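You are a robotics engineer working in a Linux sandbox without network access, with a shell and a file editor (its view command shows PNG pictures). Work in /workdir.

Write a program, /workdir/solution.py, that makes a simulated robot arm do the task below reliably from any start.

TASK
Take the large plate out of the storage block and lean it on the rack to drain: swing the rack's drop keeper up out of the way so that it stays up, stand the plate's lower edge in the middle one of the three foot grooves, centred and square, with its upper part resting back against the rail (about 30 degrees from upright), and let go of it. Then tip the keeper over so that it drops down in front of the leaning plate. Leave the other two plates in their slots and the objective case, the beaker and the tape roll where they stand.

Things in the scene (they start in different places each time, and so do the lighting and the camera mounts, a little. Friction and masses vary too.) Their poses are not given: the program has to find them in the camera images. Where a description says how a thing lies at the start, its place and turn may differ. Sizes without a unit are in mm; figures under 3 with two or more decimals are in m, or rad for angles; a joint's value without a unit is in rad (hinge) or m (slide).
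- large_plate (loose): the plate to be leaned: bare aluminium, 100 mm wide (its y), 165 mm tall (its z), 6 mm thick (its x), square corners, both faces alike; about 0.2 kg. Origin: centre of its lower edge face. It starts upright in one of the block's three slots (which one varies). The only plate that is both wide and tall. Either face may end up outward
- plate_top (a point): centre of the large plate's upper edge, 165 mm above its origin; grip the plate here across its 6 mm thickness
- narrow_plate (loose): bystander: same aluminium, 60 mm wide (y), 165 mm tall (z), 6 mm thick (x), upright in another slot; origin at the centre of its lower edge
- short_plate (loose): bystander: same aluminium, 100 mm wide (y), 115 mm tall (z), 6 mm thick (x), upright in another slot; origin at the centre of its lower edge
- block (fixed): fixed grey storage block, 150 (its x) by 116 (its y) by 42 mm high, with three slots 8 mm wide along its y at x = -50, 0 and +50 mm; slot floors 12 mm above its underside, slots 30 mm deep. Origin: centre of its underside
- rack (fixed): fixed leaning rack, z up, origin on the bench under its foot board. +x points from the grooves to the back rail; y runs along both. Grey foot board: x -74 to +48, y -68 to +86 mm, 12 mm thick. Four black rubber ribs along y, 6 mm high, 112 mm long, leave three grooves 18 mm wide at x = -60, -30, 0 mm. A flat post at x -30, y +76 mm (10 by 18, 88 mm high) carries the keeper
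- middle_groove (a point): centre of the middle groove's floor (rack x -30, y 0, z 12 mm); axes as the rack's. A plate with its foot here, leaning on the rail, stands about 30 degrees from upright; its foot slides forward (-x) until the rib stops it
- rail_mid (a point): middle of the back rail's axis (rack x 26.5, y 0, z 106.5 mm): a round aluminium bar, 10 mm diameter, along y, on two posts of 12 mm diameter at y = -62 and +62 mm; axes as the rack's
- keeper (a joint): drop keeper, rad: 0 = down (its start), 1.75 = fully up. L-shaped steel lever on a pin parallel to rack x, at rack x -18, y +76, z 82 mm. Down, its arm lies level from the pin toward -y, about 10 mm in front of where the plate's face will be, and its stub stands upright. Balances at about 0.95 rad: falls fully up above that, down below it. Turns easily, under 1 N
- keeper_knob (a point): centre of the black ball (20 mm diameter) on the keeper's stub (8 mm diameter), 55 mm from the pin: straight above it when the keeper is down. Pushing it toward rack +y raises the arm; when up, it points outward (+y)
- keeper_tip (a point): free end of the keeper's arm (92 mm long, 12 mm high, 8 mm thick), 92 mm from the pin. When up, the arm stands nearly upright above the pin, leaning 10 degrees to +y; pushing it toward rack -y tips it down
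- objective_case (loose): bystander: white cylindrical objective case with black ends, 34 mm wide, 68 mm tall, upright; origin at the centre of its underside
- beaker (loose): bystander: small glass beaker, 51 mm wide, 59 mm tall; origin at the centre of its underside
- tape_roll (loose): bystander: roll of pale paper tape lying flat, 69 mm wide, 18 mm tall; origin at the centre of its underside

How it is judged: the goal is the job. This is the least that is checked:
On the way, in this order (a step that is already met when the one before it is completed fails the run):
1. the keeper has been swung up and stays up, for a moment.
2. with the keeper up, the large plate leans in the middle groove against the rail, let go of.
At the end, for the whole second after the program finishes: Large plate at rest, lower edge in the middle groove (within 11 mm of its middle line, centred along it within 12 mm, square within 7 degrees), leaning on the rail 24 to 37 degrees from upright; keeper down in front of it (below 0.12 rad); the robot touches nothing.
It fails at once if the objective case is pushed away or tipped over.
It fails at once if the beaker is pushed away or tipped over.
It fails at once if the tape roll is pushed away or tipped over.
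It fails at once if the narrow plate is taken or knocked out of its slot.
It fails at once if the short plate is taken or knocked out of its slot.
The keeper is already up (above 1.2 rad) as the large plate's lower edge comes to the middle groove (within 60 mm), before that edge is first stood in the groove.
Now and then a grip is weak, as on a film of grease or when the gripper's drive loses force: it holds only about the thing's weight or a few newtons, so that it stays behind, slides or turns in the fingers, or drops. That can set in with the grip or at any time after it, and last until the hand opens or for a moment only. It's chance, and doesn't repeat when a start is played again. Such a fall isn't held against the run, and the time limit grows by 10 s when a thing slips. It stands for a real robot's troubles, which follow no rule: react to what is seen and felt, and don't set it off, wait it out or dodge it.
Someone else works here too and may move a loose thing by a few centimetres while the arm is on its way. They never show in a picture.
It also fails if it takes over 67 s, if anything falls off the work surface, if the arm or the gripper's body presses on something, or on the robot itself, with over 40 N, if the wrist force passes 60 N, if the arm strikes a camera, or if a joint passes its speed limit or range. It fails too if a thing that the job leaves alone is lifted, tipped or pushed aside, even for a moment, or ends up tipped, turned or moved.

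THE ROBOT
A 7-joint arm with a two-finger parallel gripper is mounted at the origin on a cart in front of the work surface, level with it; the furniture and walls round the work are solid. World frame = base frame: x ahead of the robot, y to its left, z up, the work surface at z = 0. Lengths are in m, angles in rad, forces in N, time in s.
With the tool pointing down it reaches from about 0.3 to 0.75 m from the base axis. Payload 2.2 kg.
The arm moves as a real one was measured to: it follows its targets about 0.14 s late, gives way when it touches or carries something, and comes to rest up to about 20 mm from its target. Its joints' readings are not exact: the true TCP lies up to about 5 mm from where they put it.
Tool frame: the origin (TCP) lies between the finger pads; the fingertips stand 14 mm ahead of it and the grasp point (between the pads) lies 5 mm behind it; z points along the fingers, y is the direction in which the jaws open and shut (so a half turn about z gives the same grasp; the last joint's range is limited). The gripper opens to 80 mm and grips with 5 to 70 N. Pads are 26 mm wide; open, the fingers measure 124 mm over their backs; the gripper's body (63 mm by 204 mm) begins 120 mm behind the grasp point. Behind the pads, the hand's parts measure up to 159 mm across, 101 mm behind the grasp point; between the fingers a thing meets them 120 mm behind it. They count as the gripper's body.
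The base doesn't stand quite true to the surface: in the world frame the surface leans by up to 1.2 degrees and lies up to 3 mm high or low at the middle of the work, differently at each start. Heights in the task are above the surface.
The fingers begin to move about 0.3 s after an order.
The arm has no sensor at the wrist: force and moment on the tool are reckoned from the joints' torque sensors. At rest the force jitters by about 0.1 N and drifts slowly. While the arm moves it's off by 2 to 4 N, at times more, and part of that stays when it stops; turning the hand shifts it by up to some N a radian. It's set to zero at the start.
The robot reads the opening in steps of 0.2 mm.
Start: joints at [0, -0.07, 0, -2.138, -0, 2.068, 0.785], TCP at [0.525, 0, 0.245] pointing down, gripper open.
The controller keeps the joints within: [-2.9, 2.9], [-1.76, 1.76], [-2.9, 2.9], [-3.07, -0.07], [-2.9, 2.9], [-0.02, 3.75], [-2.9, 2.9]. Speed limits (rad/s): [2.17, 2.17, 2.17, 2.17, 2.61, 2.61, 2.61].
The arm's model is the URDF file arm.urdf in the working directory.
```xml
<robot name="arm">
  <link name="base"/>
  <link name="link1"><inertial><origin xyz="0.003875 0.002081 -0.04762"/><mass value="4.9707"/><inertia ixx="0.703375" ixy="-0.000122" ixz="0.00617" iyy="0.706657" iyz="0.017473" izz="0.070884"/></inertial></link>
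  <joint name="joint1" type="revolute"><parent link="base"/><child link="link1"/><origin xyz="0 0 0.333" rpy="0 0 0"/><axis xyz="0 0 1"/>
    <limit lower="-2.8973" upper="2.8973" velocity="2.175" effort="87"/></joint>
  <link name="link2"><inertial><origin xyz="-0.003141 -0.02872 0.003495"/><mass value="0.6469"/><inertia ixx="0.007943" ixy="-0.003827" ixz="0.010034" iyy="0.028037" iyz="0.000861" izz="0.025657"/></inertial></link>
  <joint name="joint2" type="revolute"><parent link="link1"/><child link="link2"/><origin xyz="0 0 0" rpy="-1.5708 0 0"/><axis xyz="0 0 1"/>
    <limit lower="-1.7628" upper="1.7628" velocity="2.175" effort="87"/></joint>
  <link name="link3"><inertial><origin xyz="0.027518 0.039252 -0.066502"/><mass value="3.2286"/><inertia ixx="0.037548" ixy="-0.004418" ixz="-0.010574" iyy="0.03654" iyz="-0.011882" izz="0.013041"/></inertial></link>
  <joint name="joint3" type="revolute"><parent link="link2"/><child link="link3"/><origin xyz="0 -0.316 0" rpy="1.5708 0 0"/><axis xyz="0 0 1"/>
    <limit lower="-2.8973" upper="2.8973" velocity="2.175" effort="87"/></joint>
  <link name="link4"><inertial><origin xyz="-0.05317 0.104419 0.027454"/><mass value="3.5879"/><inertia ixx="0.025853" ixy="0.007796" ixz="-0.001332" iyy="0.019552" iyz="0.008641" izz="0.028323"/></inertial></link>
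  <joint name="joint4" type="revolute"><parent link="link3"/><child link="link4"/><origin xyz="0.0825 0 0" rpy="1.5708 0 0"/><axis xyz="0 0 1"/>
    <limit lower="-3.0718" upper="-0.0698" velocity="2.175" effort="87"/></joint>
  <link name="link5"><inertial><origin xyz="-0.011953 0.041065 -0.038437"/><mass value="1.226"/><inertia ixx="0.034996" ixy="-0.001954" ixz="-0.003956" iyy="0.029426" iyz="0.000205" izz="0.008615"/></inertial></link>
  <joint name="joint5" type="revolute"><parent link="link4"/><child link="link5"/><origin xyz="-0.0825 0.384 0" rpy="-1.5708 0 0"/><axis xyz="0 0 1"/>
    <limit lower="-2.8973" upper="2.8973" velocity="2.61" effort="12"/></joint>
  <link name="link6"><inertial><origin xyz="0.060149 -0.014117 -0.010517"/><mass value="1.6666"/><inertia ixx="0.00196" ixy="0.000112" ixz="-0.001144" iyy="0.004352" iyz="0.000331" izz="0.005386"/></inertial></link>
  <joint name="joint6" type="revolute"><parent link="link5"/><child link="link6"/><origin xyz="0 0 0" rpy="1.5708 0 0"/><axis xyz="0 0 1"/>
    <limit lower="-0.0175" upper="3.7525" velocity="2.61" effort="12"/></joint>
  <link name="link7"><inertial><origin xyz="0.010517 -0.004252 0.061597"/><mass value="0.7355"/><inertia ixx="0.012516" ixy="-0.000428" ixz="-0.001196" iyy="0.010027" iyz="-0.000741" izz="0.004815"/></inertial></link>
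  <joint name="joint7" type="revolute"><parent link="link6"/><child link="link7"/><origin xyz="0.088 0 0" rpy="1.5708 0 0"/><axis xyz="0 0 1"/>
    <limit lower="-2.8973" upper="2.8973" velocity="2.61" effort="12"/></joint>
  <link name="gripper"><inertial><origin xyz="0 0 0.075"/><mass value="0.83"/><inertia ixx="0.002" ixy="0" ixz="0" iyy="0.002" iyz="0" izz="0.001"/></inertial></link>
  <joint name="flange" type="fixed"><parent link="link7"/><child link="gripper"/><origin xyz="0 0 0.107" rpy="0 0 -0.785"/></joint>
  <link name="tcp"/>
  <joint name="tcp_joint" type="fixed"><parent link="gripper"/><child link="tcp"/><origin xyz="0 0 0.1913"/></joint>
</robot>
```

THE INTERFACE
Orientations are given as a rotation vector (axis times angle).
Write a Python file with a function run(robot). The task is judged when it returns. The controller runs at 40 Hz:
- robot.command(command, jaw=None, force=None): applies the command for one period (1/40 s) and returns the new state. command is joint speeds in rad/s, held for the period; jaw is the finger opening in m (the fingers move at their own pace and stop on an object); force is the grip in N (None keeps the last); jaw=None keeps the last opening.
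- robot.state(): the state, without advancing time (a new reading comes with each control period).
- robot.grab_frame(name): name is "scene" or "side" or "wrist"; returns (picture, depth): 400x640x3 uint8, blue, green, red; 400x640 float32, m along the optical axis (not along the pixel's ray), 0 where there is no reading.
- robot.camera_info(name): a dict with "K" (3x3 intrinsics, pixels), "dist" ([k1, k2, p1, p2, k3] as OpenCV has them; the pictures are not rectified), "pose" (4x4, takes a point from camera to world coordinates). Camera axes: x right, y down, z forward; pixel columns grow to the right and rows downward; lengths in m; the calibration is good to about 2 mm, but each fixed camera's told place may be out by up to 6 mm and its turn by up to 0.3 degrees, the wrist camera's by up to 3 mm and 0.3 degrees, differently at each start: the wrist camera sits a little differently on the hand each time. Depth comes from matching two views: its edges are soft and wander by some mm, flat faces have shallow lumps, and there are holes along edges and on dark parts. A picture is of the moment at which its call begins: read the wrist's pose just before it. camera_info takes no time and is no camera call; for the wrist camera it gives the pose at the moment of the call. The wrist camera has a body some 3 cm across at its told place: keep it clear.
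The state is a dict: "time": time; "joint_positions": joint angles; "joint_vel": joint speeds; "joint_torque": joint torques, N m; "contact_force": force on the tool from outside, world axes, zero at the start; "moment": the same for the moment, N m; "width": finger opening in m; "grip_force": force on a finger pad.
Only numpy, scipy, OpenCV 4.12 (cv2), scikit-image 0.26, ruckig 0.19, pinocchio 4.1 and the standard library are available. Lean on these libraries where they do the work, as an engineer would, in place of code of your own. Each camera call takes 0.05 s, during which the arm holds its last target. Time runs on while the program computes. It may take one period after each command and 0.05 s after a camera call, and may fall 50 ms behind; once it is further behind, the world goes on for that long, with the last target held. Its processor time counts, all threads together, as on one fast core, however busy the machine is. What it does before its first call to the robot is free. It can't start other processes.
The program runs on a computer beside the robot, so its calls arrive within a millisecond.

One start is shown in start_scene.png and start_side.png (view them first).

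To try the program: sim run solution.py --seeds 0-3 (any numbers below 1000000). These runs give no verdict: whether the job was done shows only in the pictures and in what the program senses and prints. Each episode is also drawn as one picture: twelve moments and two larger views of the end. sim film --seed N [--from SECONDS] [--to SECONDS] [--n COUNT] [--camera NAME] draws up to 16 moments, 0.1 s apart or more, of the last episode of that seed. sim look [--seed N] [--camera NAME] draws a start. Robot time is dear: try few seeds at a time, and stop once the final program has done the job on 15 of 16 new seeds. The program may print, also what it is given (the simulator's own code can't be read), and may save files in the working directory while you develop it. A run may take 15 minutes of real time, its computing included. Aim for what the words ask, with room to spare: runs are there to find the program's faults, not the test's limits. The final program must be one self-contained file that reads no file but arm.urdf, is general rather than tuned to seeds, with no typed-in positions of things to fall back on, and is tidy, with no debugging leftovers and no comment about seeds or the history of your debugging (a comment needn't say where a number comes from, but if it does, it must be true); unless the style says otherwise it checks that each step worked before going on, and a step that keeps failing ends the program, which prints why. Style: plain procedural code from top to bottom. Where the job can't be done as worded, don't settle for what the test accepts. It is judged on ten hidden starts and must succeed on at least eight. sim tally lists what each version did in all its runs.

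View /workdir/start_scene.png

View /workdir/start_side.png

```bash
cd /workdir; ls -la; sim --help; sim run --help; sim look --help; sim film --help; nproc; python3 -V
```

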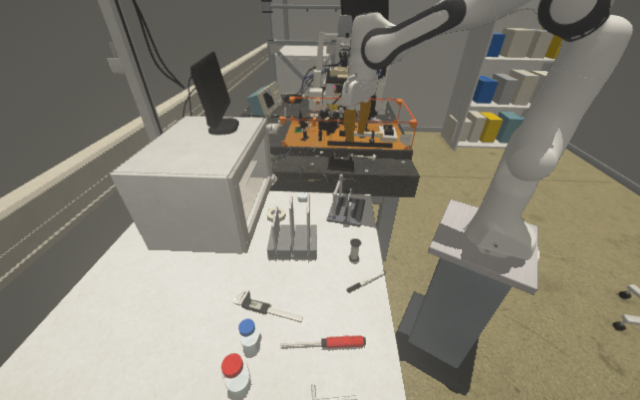

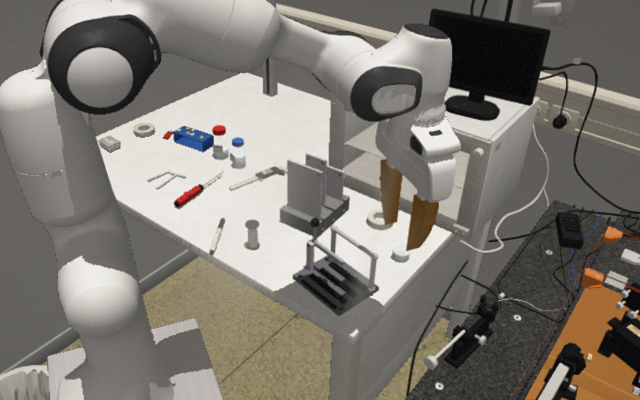

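```text
total 732
drwxr-xr-x  3 agent agent   4096 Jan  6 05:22 .
drwxr-xr-x 23 root  root    4096 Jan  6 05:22 ..
-rw-r--r--  1 agent agent   3568 Jan  1  1970 arm.urdf
drwxr-xr-x  2 agent agent   4096 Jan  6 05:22 pics
-rw-r--r--  1 agent agent 303417 Jan  1  1970 start_scene.png
-rw-r--r--  1 agent agent 423629 Jan  1  1970 start_side.png
usage: sim [-h] {run,look,film,tally} ...

positional arguments:
  {run,look,film,tally}

options:
  -h, --help            show this help message and exit
usage: sim run [-h] [--seeds SEEDS] [--film] program

positional arguments:
  program

options:
  -h, --help     show this help message and exit
  --seeds SEEDS
  --film
usage: sim look [-h] [--seed SEED] [--camera CAMERA]

options:
  -h, --help       show this help message and exit
  --seed SEED
  --camera CAMERA
usage: sim film [-h] [--seed SEED] [--from START] [--to STOP] [--n N]
                [--camera CAMERA]

options:
  -h, --help       show this help message and exit
  --seed SEED
  --from START
  --to STOP
  --n N
  --camera CAMERA
4
Python 3.13.15
```

```bash
cd /workdir; mkdir -p d; cat > cap.py <<'E'
import numpy as np, pickle, time, os
def run(robot):
    out={}
    for n in ("scene","side","wrist"):
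        i=robot.camera_info(n); p,d=robot.grab_frame(n); out[n]=(p,d,i)
        print(n,i)
    print(robot.state())
    k=len([f for f in os.listdir('/workdir/d') if f.startswith('cap')])
    pickle.dump(out,open(f'/workdir/d/cap{k}.pkl','wb'))
E
sim run cap.py --seeds 0-0; ls d pics; sim look --seed 1 --camera wrist; sim look --seed 2 --camera side; sim look --seed 3; python3 -c "import matplotlib; print(matplotlib.__version__)"
```

```text
seed 0: ran (1.45 s)
  peaks (forces smoothed over 0.04 s; joint_speed as a share of its limit): {'wrist_N': 0.02, 'joint_speed': 0.0}
  printed:
    scene {'K': array([[274.8732501 ,   0.        , 317.64690753],
           [  0.        , 274.8732501 , 198.97692888],
           [  0.        ,   0.        ,   1.        ]]), 'dist': array([-0.0051845,  0.       ,  0.       ,  0.       ,  0.       ]), 'pose': array([[-0.87642902, -0.27080815,  0.39816469,  0.11295294],
           [-0.48086692,  0.53562849, -0.69416794,  0.8699362 ],
           [-0.02528202, -0.79985315, -0.59966303,  0.62573204],
           [ 0.        ,  0.        ,  0.        ,  1.        ]])}
    side {'K': array([[577.9729809 ,   0.        , 311.0582725 ],
           [  0.        , 577.9729809 , 196.97505106],
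           [  0.        ,   0.        ,   1.        ]]), 'dist': array([-0.09100921,  0.        ,  0.        ,  0.        ,  0.        ]), 'pose': array([[ 0.91562702, -0.24656419,  0.31754255,  0.04403727],
           [-0.40125097, -0.51135764,  0.75994146, -0.70092058],
           [-0.02499654, -0.82323718, -0.56714699,  0.87066762],
           [ 0.        ,  0.        ,  0.        ,  1.        ]])}
    wrist {'K': array([[373.83838834,   0.        , 316.28074178],
           [  0.        , 373.83838834, 206.47497084],
           [  0.        ,   0.        ,   1.        ]]), 'dist': array([-0.02082849,  0.        ,  0.        ,  0.        ,  0.        ]), 'pose': array([[ 5.33412958e-04, -9.62615883e-01, -2.70869668e-01,
             6.05042385e-01],
           [-9.99998705e-01, -9.24667097e-04,  1.31682137e-03,
            -3.83390297e-03],
           [-1.51805743e-03,  2.70868615e-01, -9.62615130e-01,
             4.15036288e-01],
           [ 0.00000000e+00,  0.00000000e+00,  0.00000000e+00,
             1.00000000e+00]])}
    {'time': 0.15, 'joint_positions': array([-1.18054535e-06, -6.80452973e-02,  2.13801193e-06, -2.13764135e+00,
           -1.31407103e-06,  2.06783919e+00,  7.85002821e-01]), 'joint_vel': array([-0.0028789 ,  0.00059338,  0.00100626, -0.00077304,  0.00382277,
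            0.00458552, -0.00175944]), 'joint_torque': array([ -0.29176275, -28.1109277 ,  -0.37958635,  22.82661528,
             0.54883093,   2.4345991 ,  -0.08840647]), 'contact_force': array([-0.01163859,  0.05398572, -0.05107676]), 'moment': array([-0.00336239, -0.00658611, -0.00269461]), 'grip_force': 0.0, 'width': 0.080472}
1 run
d:
cap0.pkl

pics:
picture: /workdir/pics/look_1.png
picture: /workdir/pics/look_2.png
picture: /workdir/pics/look_3.png
Traceback (most recent call last):
  File "<string>", line 1, in <module>
    import matplotlib; print(matplotlib.__version__)
    ^^^^^^^^^^^^^^^^^
ModuleNotFoundError: No module named 'matplotlib'
```

View /workdir/pics/look_1.png

View /workdir/pics/look_2.png

View /workdir/pics/look_3.png

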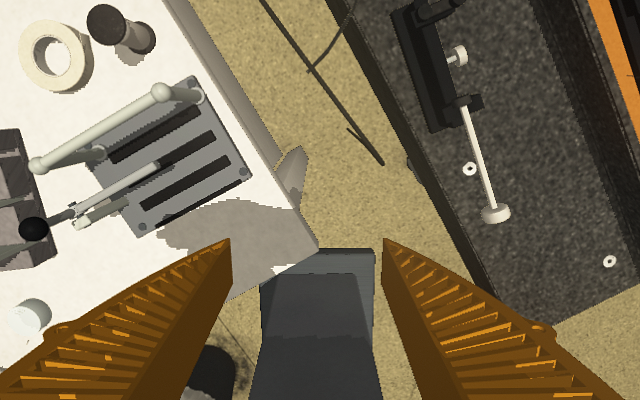

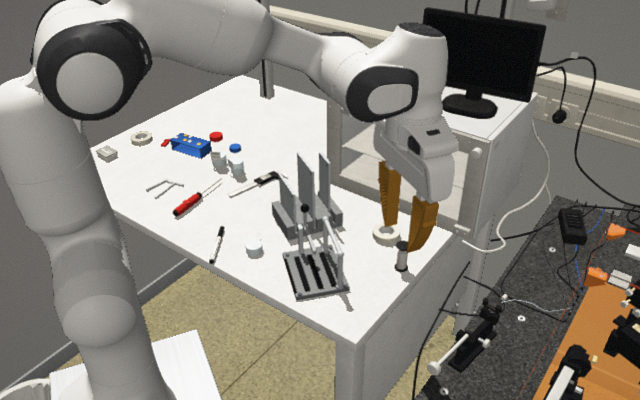

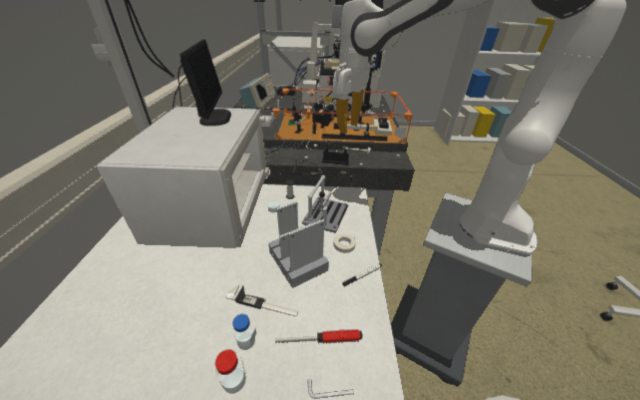

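```bash
cd /workdir; cat > util.py <<'E'
import numpy as np, cv2, pickle
def cloud(p,d,i):
    v,u=np.nonzero(d>0)
    n=cv2.undistortPoints(np.c_[u,v].astype(np.float64)[:,None],i['K'],i['dist'])[:,0]
    z=d[v,u]; P=np.c_[n*z[:,None],z]
    return P@i['pose'][:3,:3].T+i['pose'][:3,3], p[v,u]
def top(P,C,x=(0.2,1.1),y=(-0.2,0.7),res=0.0015,zmax=0.3,r=1):
    m=(P[:,0]>x[0])&(P[:,0]<x[1])&(P[:,1]>y[0])&(P[:,1]<y[1])&(P[:,2]>-0.03)&(P[:,2]<zmax)
    P=P[m];C=C[m];o=np.argsort(P[:,2]);P=P[o];C=C[o]
    H=int((x[1]-x[0])/res)+1;W=int((y[1]-y[0])/res)+1
    a=np.zeros((H,W,3),np.uint8);b=a.copy()
    rr=((x[1]-P[:,0])/res).astype(int);cc=((y[1]-P[:,1])/res).astype(int)
    col=cv2.applyColorMap(np.clip((P[:,2]+0.02)/0.22*255,0,255).astype(np.uint8)[:,None],cv2.COLORMAP_TURBO)[:,0]
    for dr in range(r):
      for dc in range(r):
        a[np.clip(rr+dr,0,H-1),np.clip(cc+dc,0,W-1)]=C;b[np.clip(rr+dr,0,H-1),np.clip(cc+dc,0,W-1)]=col
    for im in(a,b):
        for g in np.arange(np.ceil(x[0]*10)/10,x[1],0.1):
            k=int((x[1]-g)/res);im[k,::4]=255;cv2.putText(im,f'{g:.1f}',(0,k),0,.4,(0,255,255))
        for g in np.arange(np.ceil(y[0]*10)/10,y[1],0.1):
            k=int((y[1]-g)/res);im[::4,k]=255;cv2.putText(im,f'{g:.1f}',(k,12),0,.4,(0,255,255))
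    return np.hstack([a,b])
E
python3 -c "
from util import *
o=pickle.load(open('d/cap0.pkl','rb'))
ims=[top(*cloud(*o[n]),r=2,zmax=.5) for n in ('scene','side')]
cv2.imwrite('pics/t.png',np.vstack(ims))
"
```

View /workdir/pics/t.png

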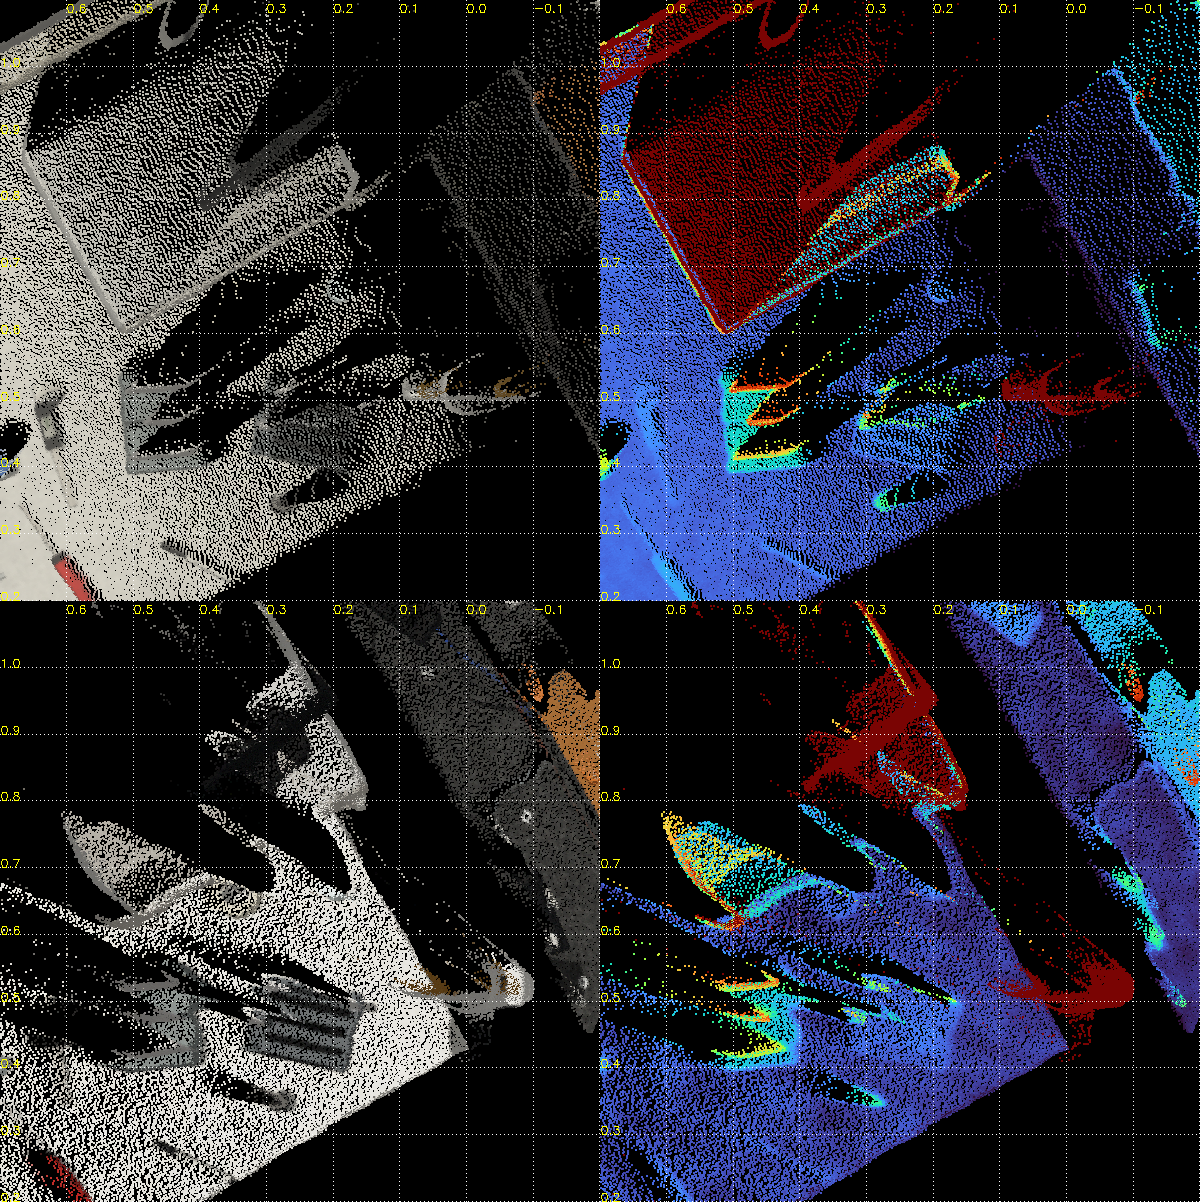

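```bash
cd /workdir; cat > cap.py <<'E'
import numpy as np, pickle, time, os
import pinocchio as pin
from scipy.spatial.transform import Rotation as Rot
M=pin.buildModelFromUrdf('arm.urdf');D=M.createData();F=M.getFrameId('tcp')
Q0=np.array([0,-0.07,0,-2.138,0,2.068,0.785])
def fk(q):
    pin.framesForwardKinematics(M,D,q);return D.oMf[F].homogeneous.copy()
def ik(T,q):
    q=q.copy()
    for _ in range(100):
        A=fk(q);e=np.r_[T[:3,3]-A[:3,3],pin.log3(T[:3,:3]@A[:3,:3].T)]
        J=pin.computeFrameJacobian(M,D,q,F,pin.LOCAL_WORLD_ALIGNED)
        Ji=J.T@np.linalg.inv(J@J.T+1e-4*np.eye(6))
        n=np.zeros(7);n[2]=-q[2]*.3
        q+=0.5*(Ji@e+(np.eye(7)-Ji@J)@n)
    return q
def pose(p,yaw):
    T=np.eye(4);T[:3,:3]=Rot.from_euler('z',yaw).as_matrix()@np.diag([1,-1,-1]);T[:3,3]=p;return T
def run(robot):
    out={};log=[]
    for n in ("scene","side","wrist"):
        i=robot.camera_info(n); p,d=robot.grab_frame(n); out[n]=(p,d,i)
    qt=Q0.copy()
    for k,(p,yaw) in enumerate([((0.42,0.30,0.33),0),((0.45,0.25,0.26),-1.2),((0.45,0.42,0.28),1.2)]):
        q1=ik(pose(p,yaw),qt);q0=qt.copy();N=int(max(1.2,np.abs(q1-q0).max()*1.2)*40)
        for j in range(1,N+25):
            s=min(1,j/N);s=s**3*(10-15*s+6*s*s);q=q0+s*(q1-q0)
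            st=robot.command((q-qt)*40,jaw=0.08 if k<2 else 0.0);qt=q;log.append((qt,st))
        print(np.round(qt,2),np.round(st['joint_positions']-qt,4),np.round((fk(st['joint_positions'])-fk(qt))[:3,3]*1000,1),st['contact_force'].round(1),st['width'])
        i=robot.camera_info('wrist'); pp,d=robot.grab_frame('wrist'); out[f'w{k}']=(pp,d,i); out[f'T{k}']=fk(st['joint_positions'])
        if k==1:
          for n in ("scene","side"):
            i=robot.camera_info(n); pp,d=robot.grab_frame(n); out[n+'1']=(pp,d,i)
    out['log']=log
    k=len([f for f in os.listdir('/workdir/d') if f.startswith('cap')])
    pickle.dump(out,open(f'/workdir/d/cap{k}.pkl','wb'))
E
rm d/*; sim run cap.py --seeds 0; for s in 1 2 3; do sim run cap.py --seeds $s; done; python3 -c "
from util import *
rows=[]
for k in range(4):
  o=pickle.load(open(f'd/cap{k}.pkl','rb'))
  rows.append(np.hstack([o[f'w{j}'][0] for j in range(3)]))
cv2.imwrite('pics/t.png',np.vstack(rows))
rows=[]
for k in range(4):
  o=pickle.load(open(f'd/cap{k}.pkl','rb'))
  rows.append(top(*cloud(*o['w0']),x=(.25,.8),y=(0,.7),r=2,res=0.001))
cv2.imwrite('pics/t2.png',np.vstack(rows[:3]))
"
```

View /workdir/pics/t.png

View /workdir/pics/t2.png

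```text
seed 0: ran (8.57 s)
  peaks (forces smoothed over 0.04 s; joint_speed as a share of its limit): {'wrist_N': 2.47, 'joint_speed': 0.59}
  printed:
    [ 0.62 -0.14  0.   -2.    0.    1.86  1.41] [-0.0052  0.0104  0.004  -0.0062 -0.      0.018  -0.0142] [ 3.   1.3 -6.8] [ 0.5  1.5 -1.4] 0.079968
    [ 0.51 -0.11  0.   -2.15 -0.    2.03  2.49] [ 0.0028  0.0048 -0.0021  0.0065  0.     -0.0154 -0.0183] [-2.2 -0.8 -0.8] [ 4.6 -5.8 -0.8] 0.079968
    [ 0.75  0.18  0.   -1.73 -0.    1.91  0.34] [-0.006  -0.0159  0.0007 -0.0327  0.      0.0248  0.0095] [-0.1 -4.6 -3.7] [-9.9 -2.3 -0.8] 0.000504
seed 0 drawn, picture: /workdir/pics/film_2_0.png
1 run
seed 1: ran (8.57 s)
  peaks (forces smoothed over 0.04 s; joint_speed as a share of its limit): {'wrist_N': 2.48, 'joint_speed': 0.59}
  printed:
    [ 0.62 -0.14  0.   -2.    0.    1.86  1.41] [-0.0052  0.0104  0.004  -0.0062 -0.      0.018  -0.0142] [ 3.   1.3 -6.8] [0.5 0.8 0.1] 0.079968
    [ 0.51 -0.11  0.   -2.15 -0.    2.03  2.49] [ 0.0028  0.0048 -0.0021  0.0065  0.     -0.0154 -0.0183] [-2.2 -0.8 -0.8] [-5.7  2.1 -0.3] 0.079968
    [ 0.75  0.18  0.   -1.73 -0.    1.91  0.34] [-0.006  -0.0159  0.0007 -0.0327  0.      0.0248  0.0095] [-0.1 -4.6 -3.7] [3.5 6.8 0.4] 0.000504
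seed 1 drawn, picture: /workdir/pics/film_3_1.png
1 run
seed 2: ran (8.57 s)
  peaks (forces smoothed over 0.04 s; joint_speed as a share of its limit): {'wrist_N': 2.47, 'joint_speed': 0.59}
  printed:
    [ 0.62 -0.14  0.   -2.    0.    1.86  1.41] [-0.0052  0.0104  0.004  -0.0062 -0.      0.018  -0.0142] [ 3.   1.3 -6.8] [-0.8 -0.8 -0.7] 0.079968
    [ 0.51 -0.11  0.   -2.15 -0.    2.03  2.49] [ 0.0028  0.0048 -0.0021  0.0065  0.     -0.0154 -0.0183] [-2.2 -0.8 -0.8] [-0.8 -2.4  1.3] 0.079968
    [ 0.75  0.18  0.   -1.73 -0.    1.91  0.34] [-0.006  -0.0159  0.0007 -0.0327  0.      0.0248  0.0095] [-0.1 -4.6 -3.7] [-0.1  1.5 -0.3] 0.000504
seed 2 drawn, picture: /workdir/pics/film_4_2.png
1 run
seed 3: ran (8.57 s)
  peaks (forces smoothed over 0.04 s; joint_speed as a share of its limit): {'wrist_N': 2.48, 'joint_speed': 0.59}
  printed:
    [ 0.62 -0.14  0.   -2.    0.    1.86  1.41] [-0.0052  0.0104  0.004  -0.0062 -0.      0.018  -0.0142] [ 3.   1.3 -6.8] [-1.5 -0.8 -1.5] 0.079968
    [ 0.51 -0.11  0.   -2.15 -0.    2.03  2.49] [ 0.0028  0.0048 -0.0021  0.0065  0.     -0.0154 -0.0183] [-2.2 -0.8 -0.8] [-0.7 -2.5 -1.6] 0.079968
    [ 0.75  0.18  0.   -1.73 -0.    1.91  0.34] [-0.006  -0.0159  0.0007 -0.0327  0.      0.0248  0.0095] [-0.2 -4.6 -3.7] [-2.4 -0.1 -0.3] 0.000504
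seed 3 drawn, picture: /workdir/pics/film_5_3.png
1 run
```

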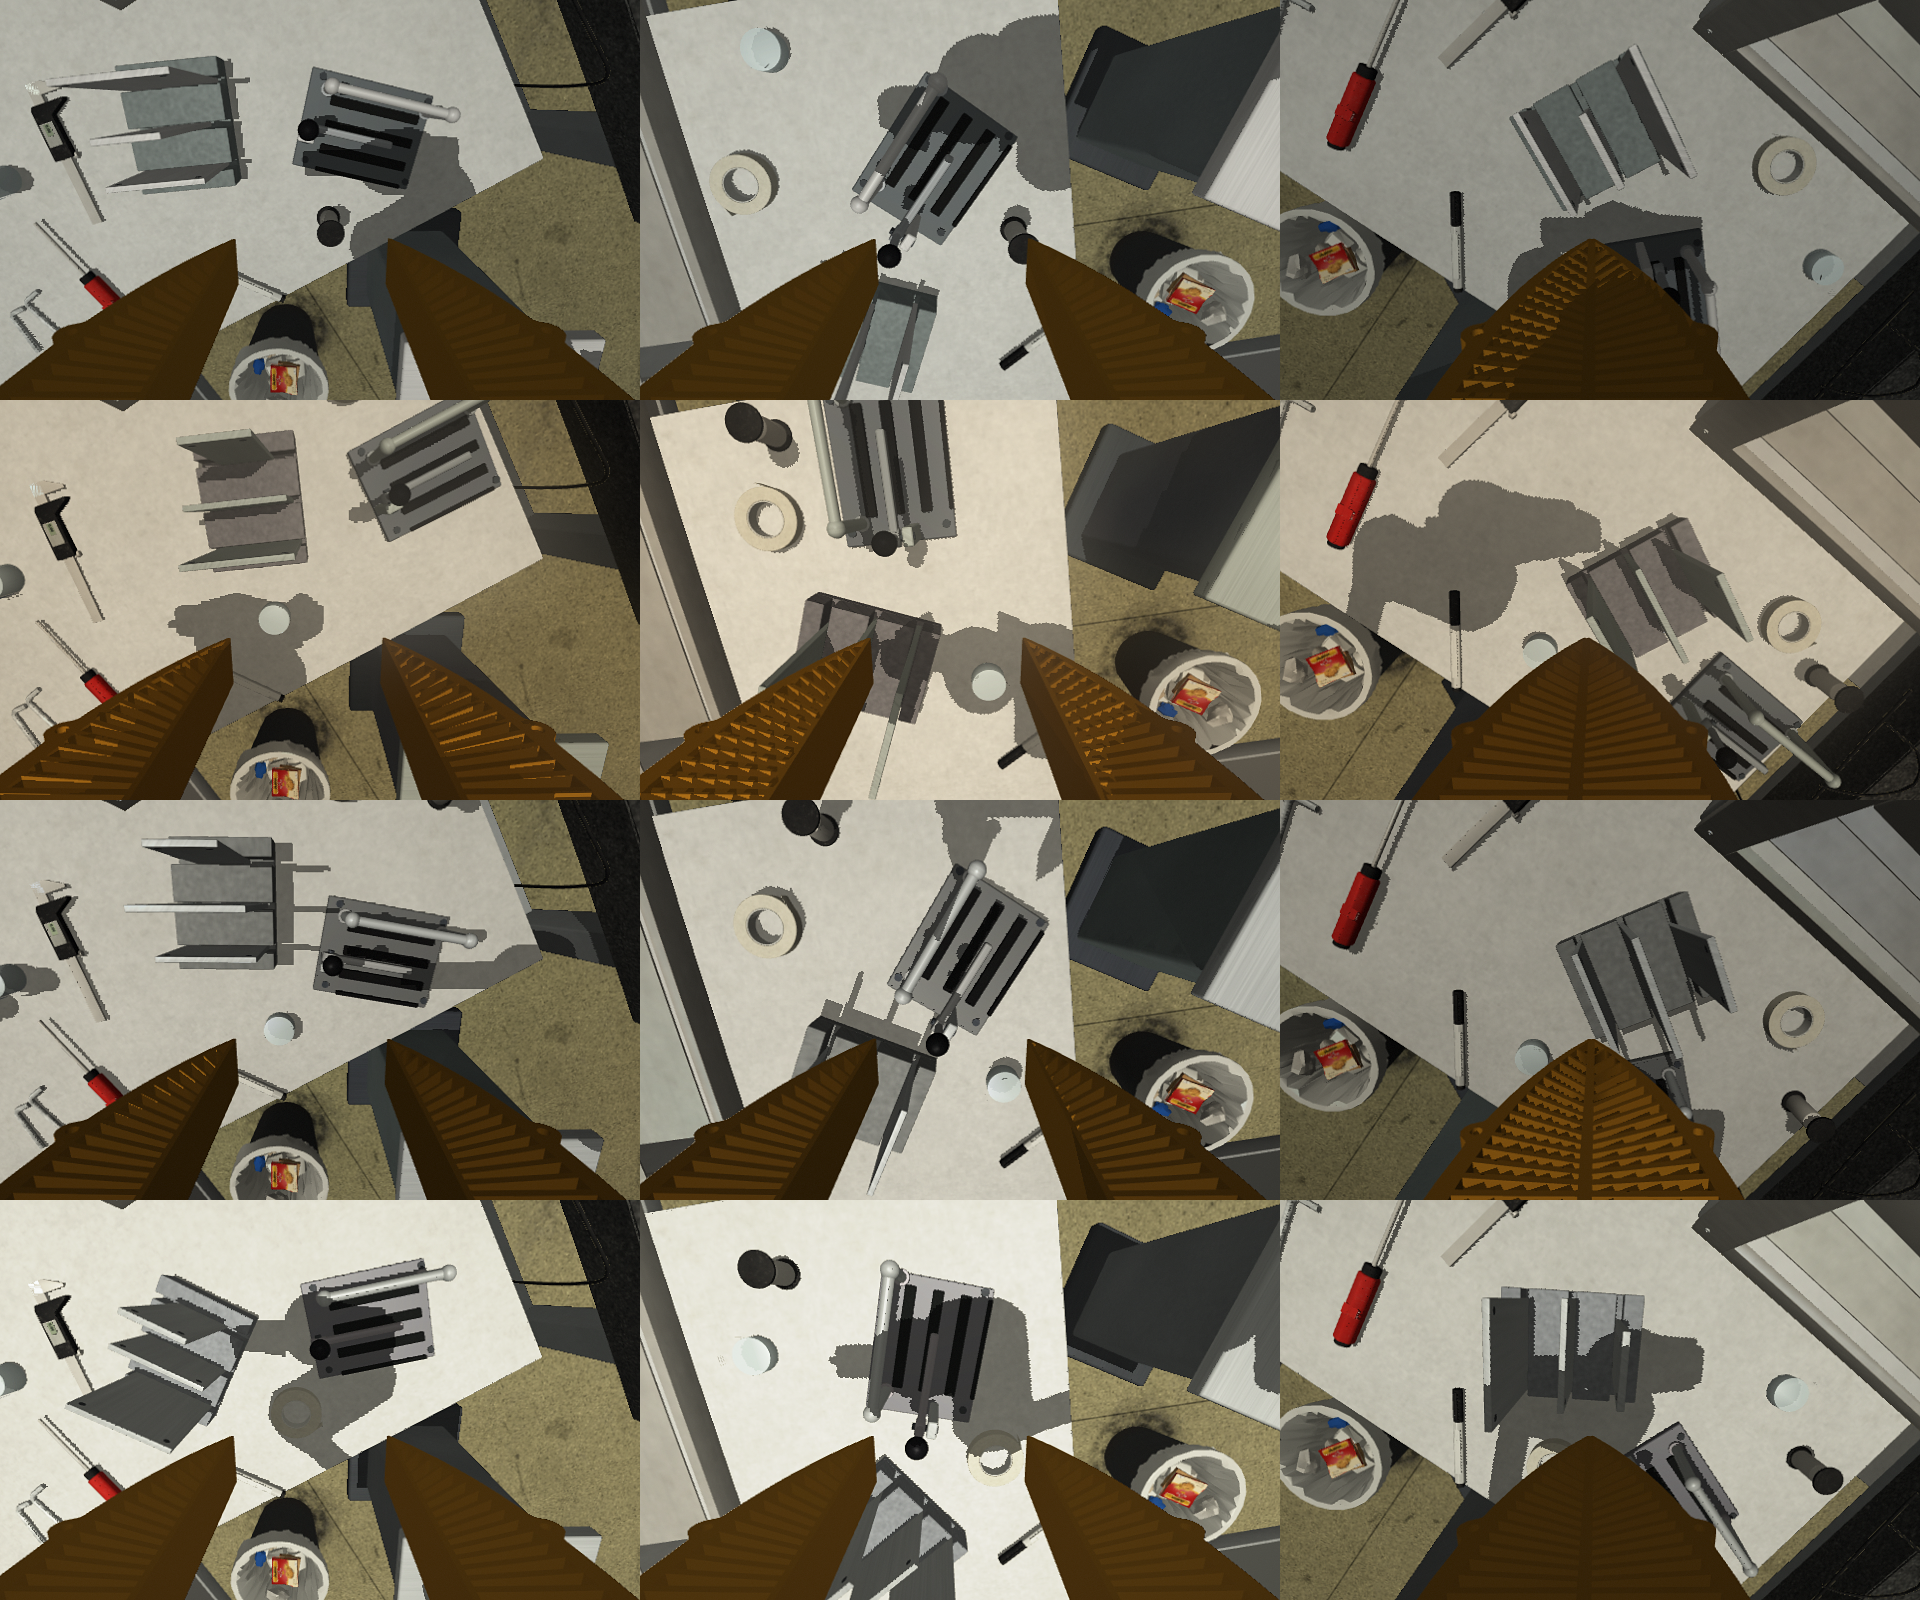

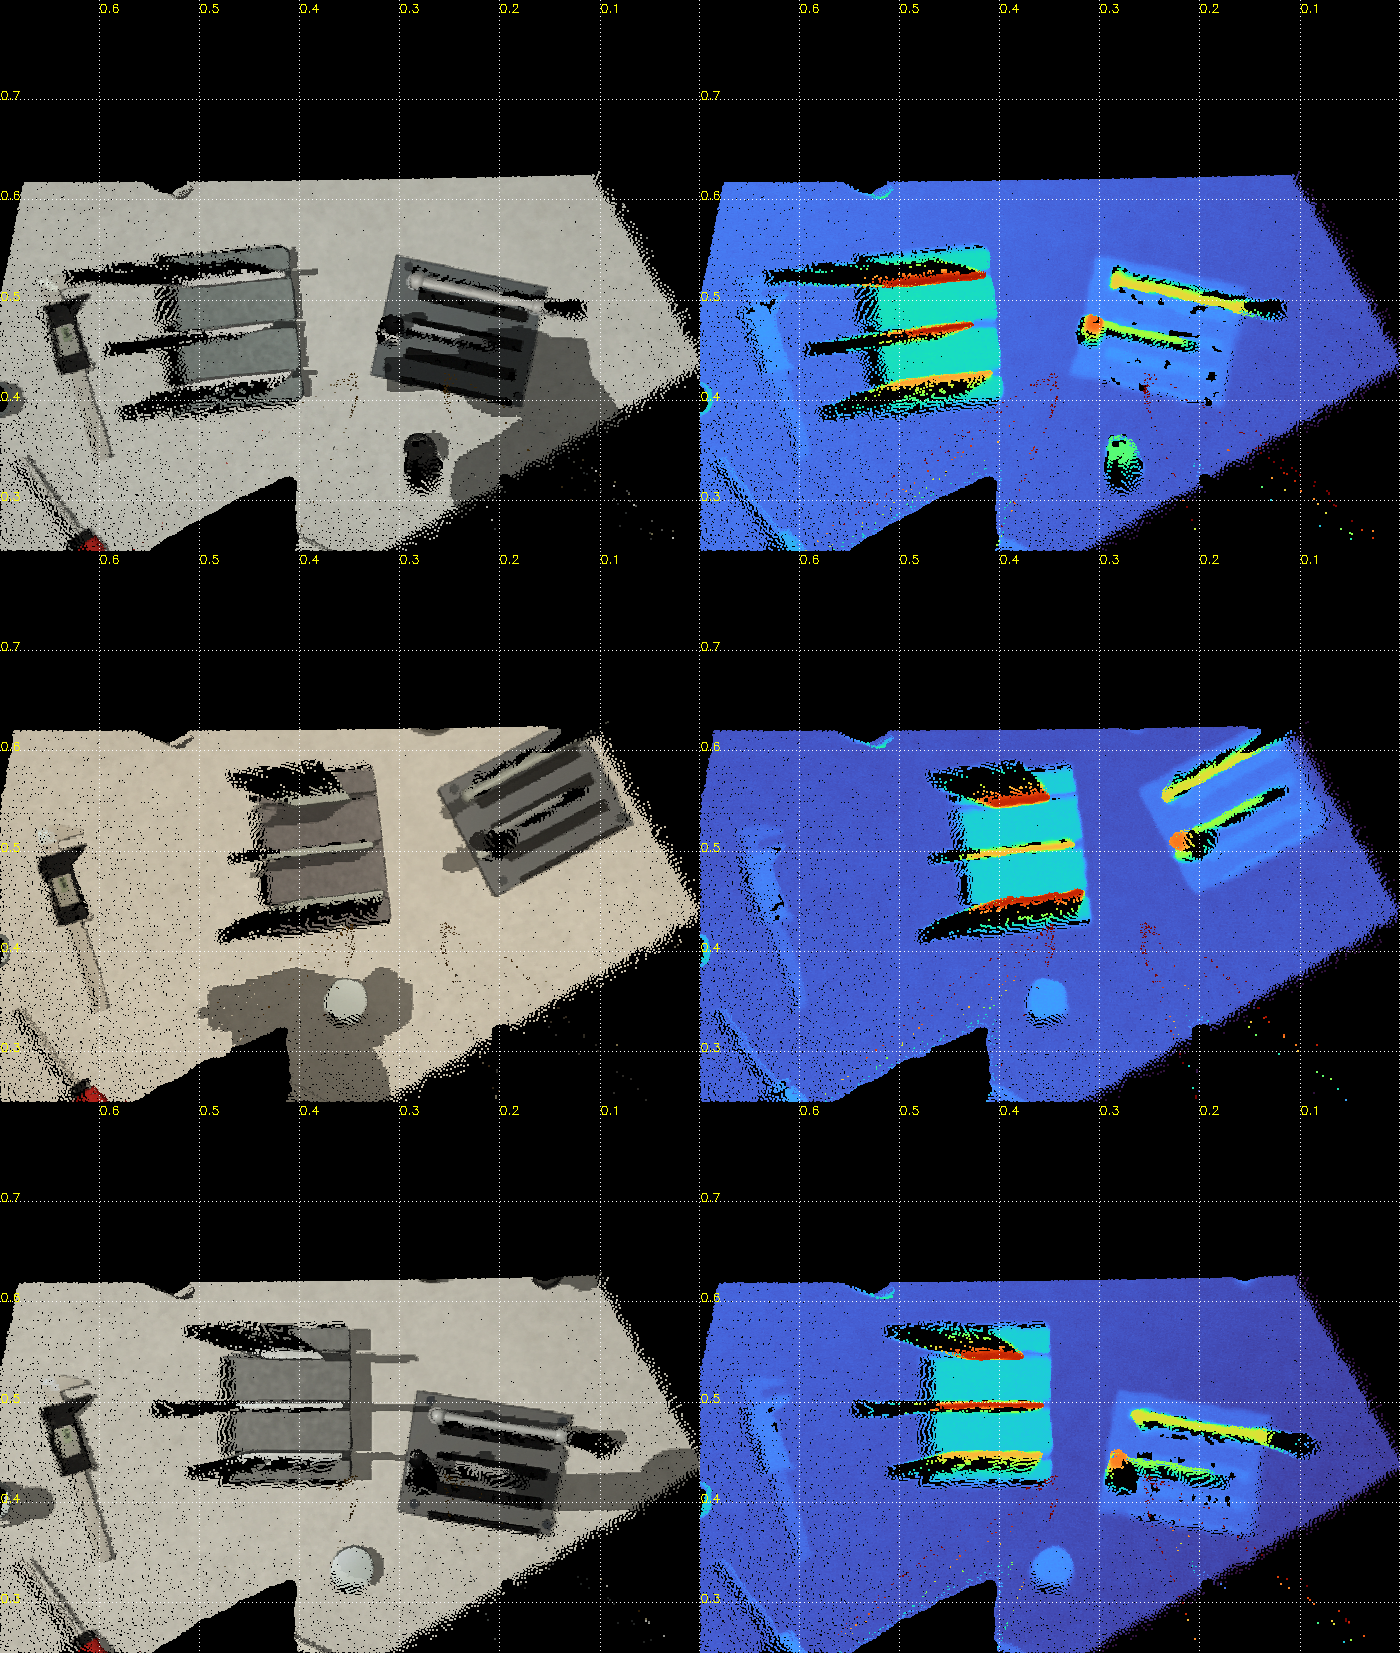

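```bash
cd /workdir; python3 -c "
from util import *
np.set_printoptions(precision=4,suppress=True,linewidth=160)
for k in range(2):
  o=pickle.load(open(f'd/cap{k}.pkl','rb'))
  for j in range(3): print((np.linalg.inv(o[f'T{j}'])@o[f'w{j}'][2]['pose'])[:3].ravel())
  print(o['w0'][2]['K'].ravel())
L=o['log']
for i in range(0,len(L),5):
  q,s=L[i];print(round(s['time'],2),(s['joint_positions']-L[max(0,i-5)][0]),s['contact_force'].round(1),round(s['width'],4))
P,C=cloud(*o['scene']);m=(P[:,0]>.7)&(P[:,0]<.8)&(P[:,1]>.48)&(P[:,1]<.55);print(np.percentile(P[m,2],[10,50,90]))
ims=[]
for w in ('w1','w2'):
  d=o[w][1];c=cv2.applyColorMap(np.clip(d/0.55*255,0,255).astype(np.uint8),cv2.COLORMAP_TURBO);c[d==0]=0;ims.append(np.hstack([o[w][0],c]));print(d[d>0].min())
ims.append(np.hstack([o['scene1'][0],o['side1'][0]]))
cv2.imwrite('pics/t.png',np.vstack(ims))
"
```

View /workdir/pics/t.png

```text
[ 0.0005 -0.9631 -0.2692  0.0798  1.      0.0009 -0.0013  0.0038  0.0015 -0.2692  0.9631 -0.171 ]
[ 0.0005 -0.9631 -0.2692  0.0798  1.      0.0009 -0.0013  0.0038  0.0015 -0.2692  0.9631 -0.171 ]
[ 0.0005 -0.9631 -0.2692  0.0798  1.      0.0009 -0.0013  0.0038  0.0015 -0.2692  0.9631 -0.171 ]
[373.8384   0.     316.2807   0.     373.8384 206.475    0.       0.       1.    ]
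[ 0.0005 -0.9631 -0.2692  0.0798  1.      0.0009 -0.0013  0.0038  0.0015 -0.2692  0.9631 -0.171 ]
[ 0.0005 -0.9631 -0.2692  0.0798  1.      0.0009 -0.0013  0.0038  0.0015 -0.2692  0.9631 -0.171 ]
[ 0.0005 -0.9631 -0.2692  0.0798  1.      0.0009 -0.0013  0.0038  0.0015 -0.2692  0.9631 -0.171 ]
[373.8384   0.     316.2807   0.     373.8384 206.475    0.       0.       1.    ]
0.17 [-0.0001  0.0019 -0.      0.0003 -0.     -0.0001 -0.0001] [ 0.  -0.1 -0.2] 0.0805
0.3 [-0.0001  0.0019 -0.      0.0003  0.     -0.0001 -0.0001] [-0.2 -0.  -0. ] 0.0805
0.42 [-0.0053  0.0031 -0.     -0.0019 -0.      0.0032 -0.0094] [-0.3  0.4  0.1] 0.0805
0.55 [-0.0156  0.008   0.0001 -0.0087 -0.      0.0161 -0.023 ] [ 0.6 -2.5 -0.9] 0.0801
0.68 [-0.0222  0.0173  0.0018 -0.01   -0.      0.0252 -0.0284] [ 1.  -2.  -0.9] 0.08
0.8 [-0.023   0.0267  0.0059 -0.005  -0.      0.0281 -0.0271] [ 1.5 -0.9 -1.1] 0.08
0.93 [-0.0188  0.0312  0.0101  0.0002 -0.      0.0275 -0.0225] [ 1.2  1.9 -0.9] 0.08
1.05 [-0.0121  0.0294  0.0123  0.002  -0.      0.0253 -0.0177] [ 0.8  1.6 -0.4] 0.08
1.18 [-0.0059  0.0231  0.0124  0.0001 -0.      0.0228 -0.0145] [-0.3  4.   0.8] 0.08
1.3 [-0.0033  0.0155  0.0124 -0.0036 -0.      0.0206 -0.0133] [-0.9  2.7  2. ] 0.08
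1.43 [-0.0048  0.0107  0.0123 -0.0061 -0.      0.0192 -0.0139] [-0.1  1.1  0.9] 0.08
1.55 [-0.0052  0.0104  0.0083 -0.0062 -0.      0.0183 -0.0142] [1.4 1.  0.6] 0.08
1.68 [-0.0052  0.0104  0.0046 -0.0062 -0.      0.0181 -0.0142] [ 0.9  0.8 -0.1] 0.08
1.8 [-0.0052  0.0104  0.004  -0.0062 -0.      0.018  -0.0142] [0.5 0.8 0.2] 0.08
1.93 [-0.0052  0.0104  0.004  -0.0062 -0.      0.018  -0.0142] [0.4 0.7 0.2] 0.08
2.1 [-0.0052  0.0104  0.004  -0.0062 -0.      0.018  -0.0142] [0.6 0.8 0.6] 0.08
2.23 [-0.0047  0.0102  0.0038 -0.0056 -0.      0.0173 -0.0121] [0.9 1.3 0.2] 0.08
2.35 [-0.0009  0.0091  0.0018 -0.0006 -0.      0.011  -0.0094] [ 0.8  1.7 -0.6] 0.08
2.48 [ 0.0038  0.0065 -0.0004  0.0068 -0.     -0.0041 -0.0121] [-0.5  1.3 -0.2] 0.08
2.6 [ 0.0058  0.0027 -0.0014  0.0105 -0.     -0.0164 -0.0204] [-1.3  0.9 -0.4] 0.08
2.73 [ 0.0061  0.0007 -0.0019  0.0107 -0.     -0.0194 -0.0313] [-3.  -0.3 -0.7] 0.08
2.85 [ 0.0056  0.0018 -0.0021  0.0103 -0.     -0.0193 -0.0413] [-2.8 -0.7  0.7] 0.08
2.98 [ 0.0049  0.0041 -0.0022  0.0101 -0.     -0.0185 -0.0479] [-3.9 -0.  -0. ] 0.08
3.1 [ 0.0041  0.0057 -0.0022  0.0094  0.     -0.0177 -0.0493] [-5.7  0.4 -0.5] 0.08
3.23 [ 0.0033  0.0056 -0.0021  0.008   0.     -0.017  -0.045 ] [-4.8  0.8  0.1] 0.08
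3.35 [ 0.0028  0.0049 -0.0021  0.0067  0.     -0.0163 -0.035 ] [-6.5  0.4  0.1] 0.08
3.48 [ 0.0028  0.0048 -0.0021  0.0065  0.     -0.0157 -0.0238] [-5.8  1.2  1. ] 0.08
3.6 [ 0.0028  0.0048 -0.0021  0.0065  0.     -0.0154 -0.0198] [-5.2  1.7 -0.1] 0.08
3.73 [ 0.0028  0.0048 -0.0021  0.0065  0.     -0.0154 -0.0187] [-5.3  1.8 -0.3] 0.08
3.85 [ 0.0028  0.0048 -0.0021  0.0065  0.     -0.0154 -0.0183] [-5.4  2.1 -0.5] 0.08
4.12 [ 0.0028  0.0048 -0.0021  0.0065  0.     -0.0154 -0.0182] [-5.7  2.  -0.6] 0.08
4.25 [ 0.0027  0.0048 -0.0021  0.0064  0.     -0.0153 -0.0177] [-5.6  2.  -0.5] 0.08
4.38 [ 0.0018  0.0036 -0.0021  0.0048  0.     -0.0145 -0.0092] [-5.9  2.3 -0.6] 0.0793
4.5 [-0.0012 -0.     -0.0021 -0.0004  0.     -0.0123  0.0019] [-5.2  0.1 -0. ] 0.0692
4.62 [-0.0053 -0.007  -0.0019 -0.0103  0.     -0.0081  0.005 ] [-5.5 -0.7  0.6] 0.0568
4.75 [-0.0073 -0.0162 -0.0016 -0.0225  0.     -0.0031  0.0081] [-4.5 -0.   0.9] 0.0444
4.88 [-0.0076 -0.0233 -0.0011 -0.0314  0.      0.0031  0.0125] [-4.1 -1.   0.5] 0.0319
5.0 [-0.0075 -0.0272 -0.0007 -0.0373  0.      0.0109  0.0173] [-4.8 -1.3  0.1] 0.0193
5.12 [-0.0077 -0.0288 -0.0005 -0.0419  0.      0.02    0.0218] [-1.7 -0.5  0.8] 0.0069
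5.25 [-0.008  -0.0292 -0.0003 -0.0455  0.      0.0274  0.0259] [-1.9 -0.2 -0.1] 0.0005
5.38 [-0.0082 -0.0292 -0.0001 -0.0474  0.      0.0297  0.0296] [-0.4 -0.2  0. ] 0.0005
5.5 [-0.0082 -0.0293  0.0001 -0.0483  0.      0.0304  0.0327] [ 0.5 -0.1 -0.4] 0.0005
5.62 [-0.0081 -0.0291  0.0003 -0.0485  0.      0.0306  0.0349] [0.4 1.1 0.3] 0.0005
5.75 [-0.0078 -0.0285  0.0005 -0.0483  0.      0.0307  0.0362] [3.  1.8 0. ] 0.0005
5.88 [-0.0074 -0.0273  0.0006 -0.0475  0.      0.0306  0.0364] [ 2.2  4.3 -0.1] 0.0005
6.0 [-0.007  -0.0258  0.0006 -0.0461  0.      0.0302  0.0355] [ 1.8  3.6 -0. ] 0.0005
6.12 [-0.0066 -0.0239  0.0007 -0.0441  0.      0.0296  0.0335] [ 2.2  5.5 -0.3] 0.0005
6.25 [-0.0062 -0.0219  0.0007 -0.0417  0.      0.0288  0.0305] [2.1 6.3 0.1] 0.0005
6.38 [-0.006  -0.0199  0.0007 -0.0392  0.      0.0279  0.0266] [ 1.7  5.5 -0.4] 0.0005
6.5 [-0.0059 -0.0181  0.0007 -0.0367  0.      0.0269  0.0221] [ 3.7  5.5 -0.1] 0.0005
6.62 [-0.0059 -0.0167  0.0007 -0.0345  0.      0.026   0.0172] [3.6 6.7 0.4] 0.0005
6.75 [-0.006  -0.016   0.0007 -0.0332  0.      0.0253  0.0125] [3.  6.8 0.2] 0.0005
6.88 [-0.006  -0.0159  0.0007 -0.0328  0.      0.0249  0.0103] [3.1 7.2 0.3] 0.0005
7.0 [-0.006  -0.0159  0.0007 -0.0327  0.      0.0248  0.0097] [3.5 7.2 0.4] 0.0005
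7.12 [-0.006  -0.0159  0.0007 -0.0327  0.      0.0248  0.0095] [3.5 6.9 0.5] 0.0005
[0.2802 0.2821 0.2835]
0.08699246
0.08772298
```

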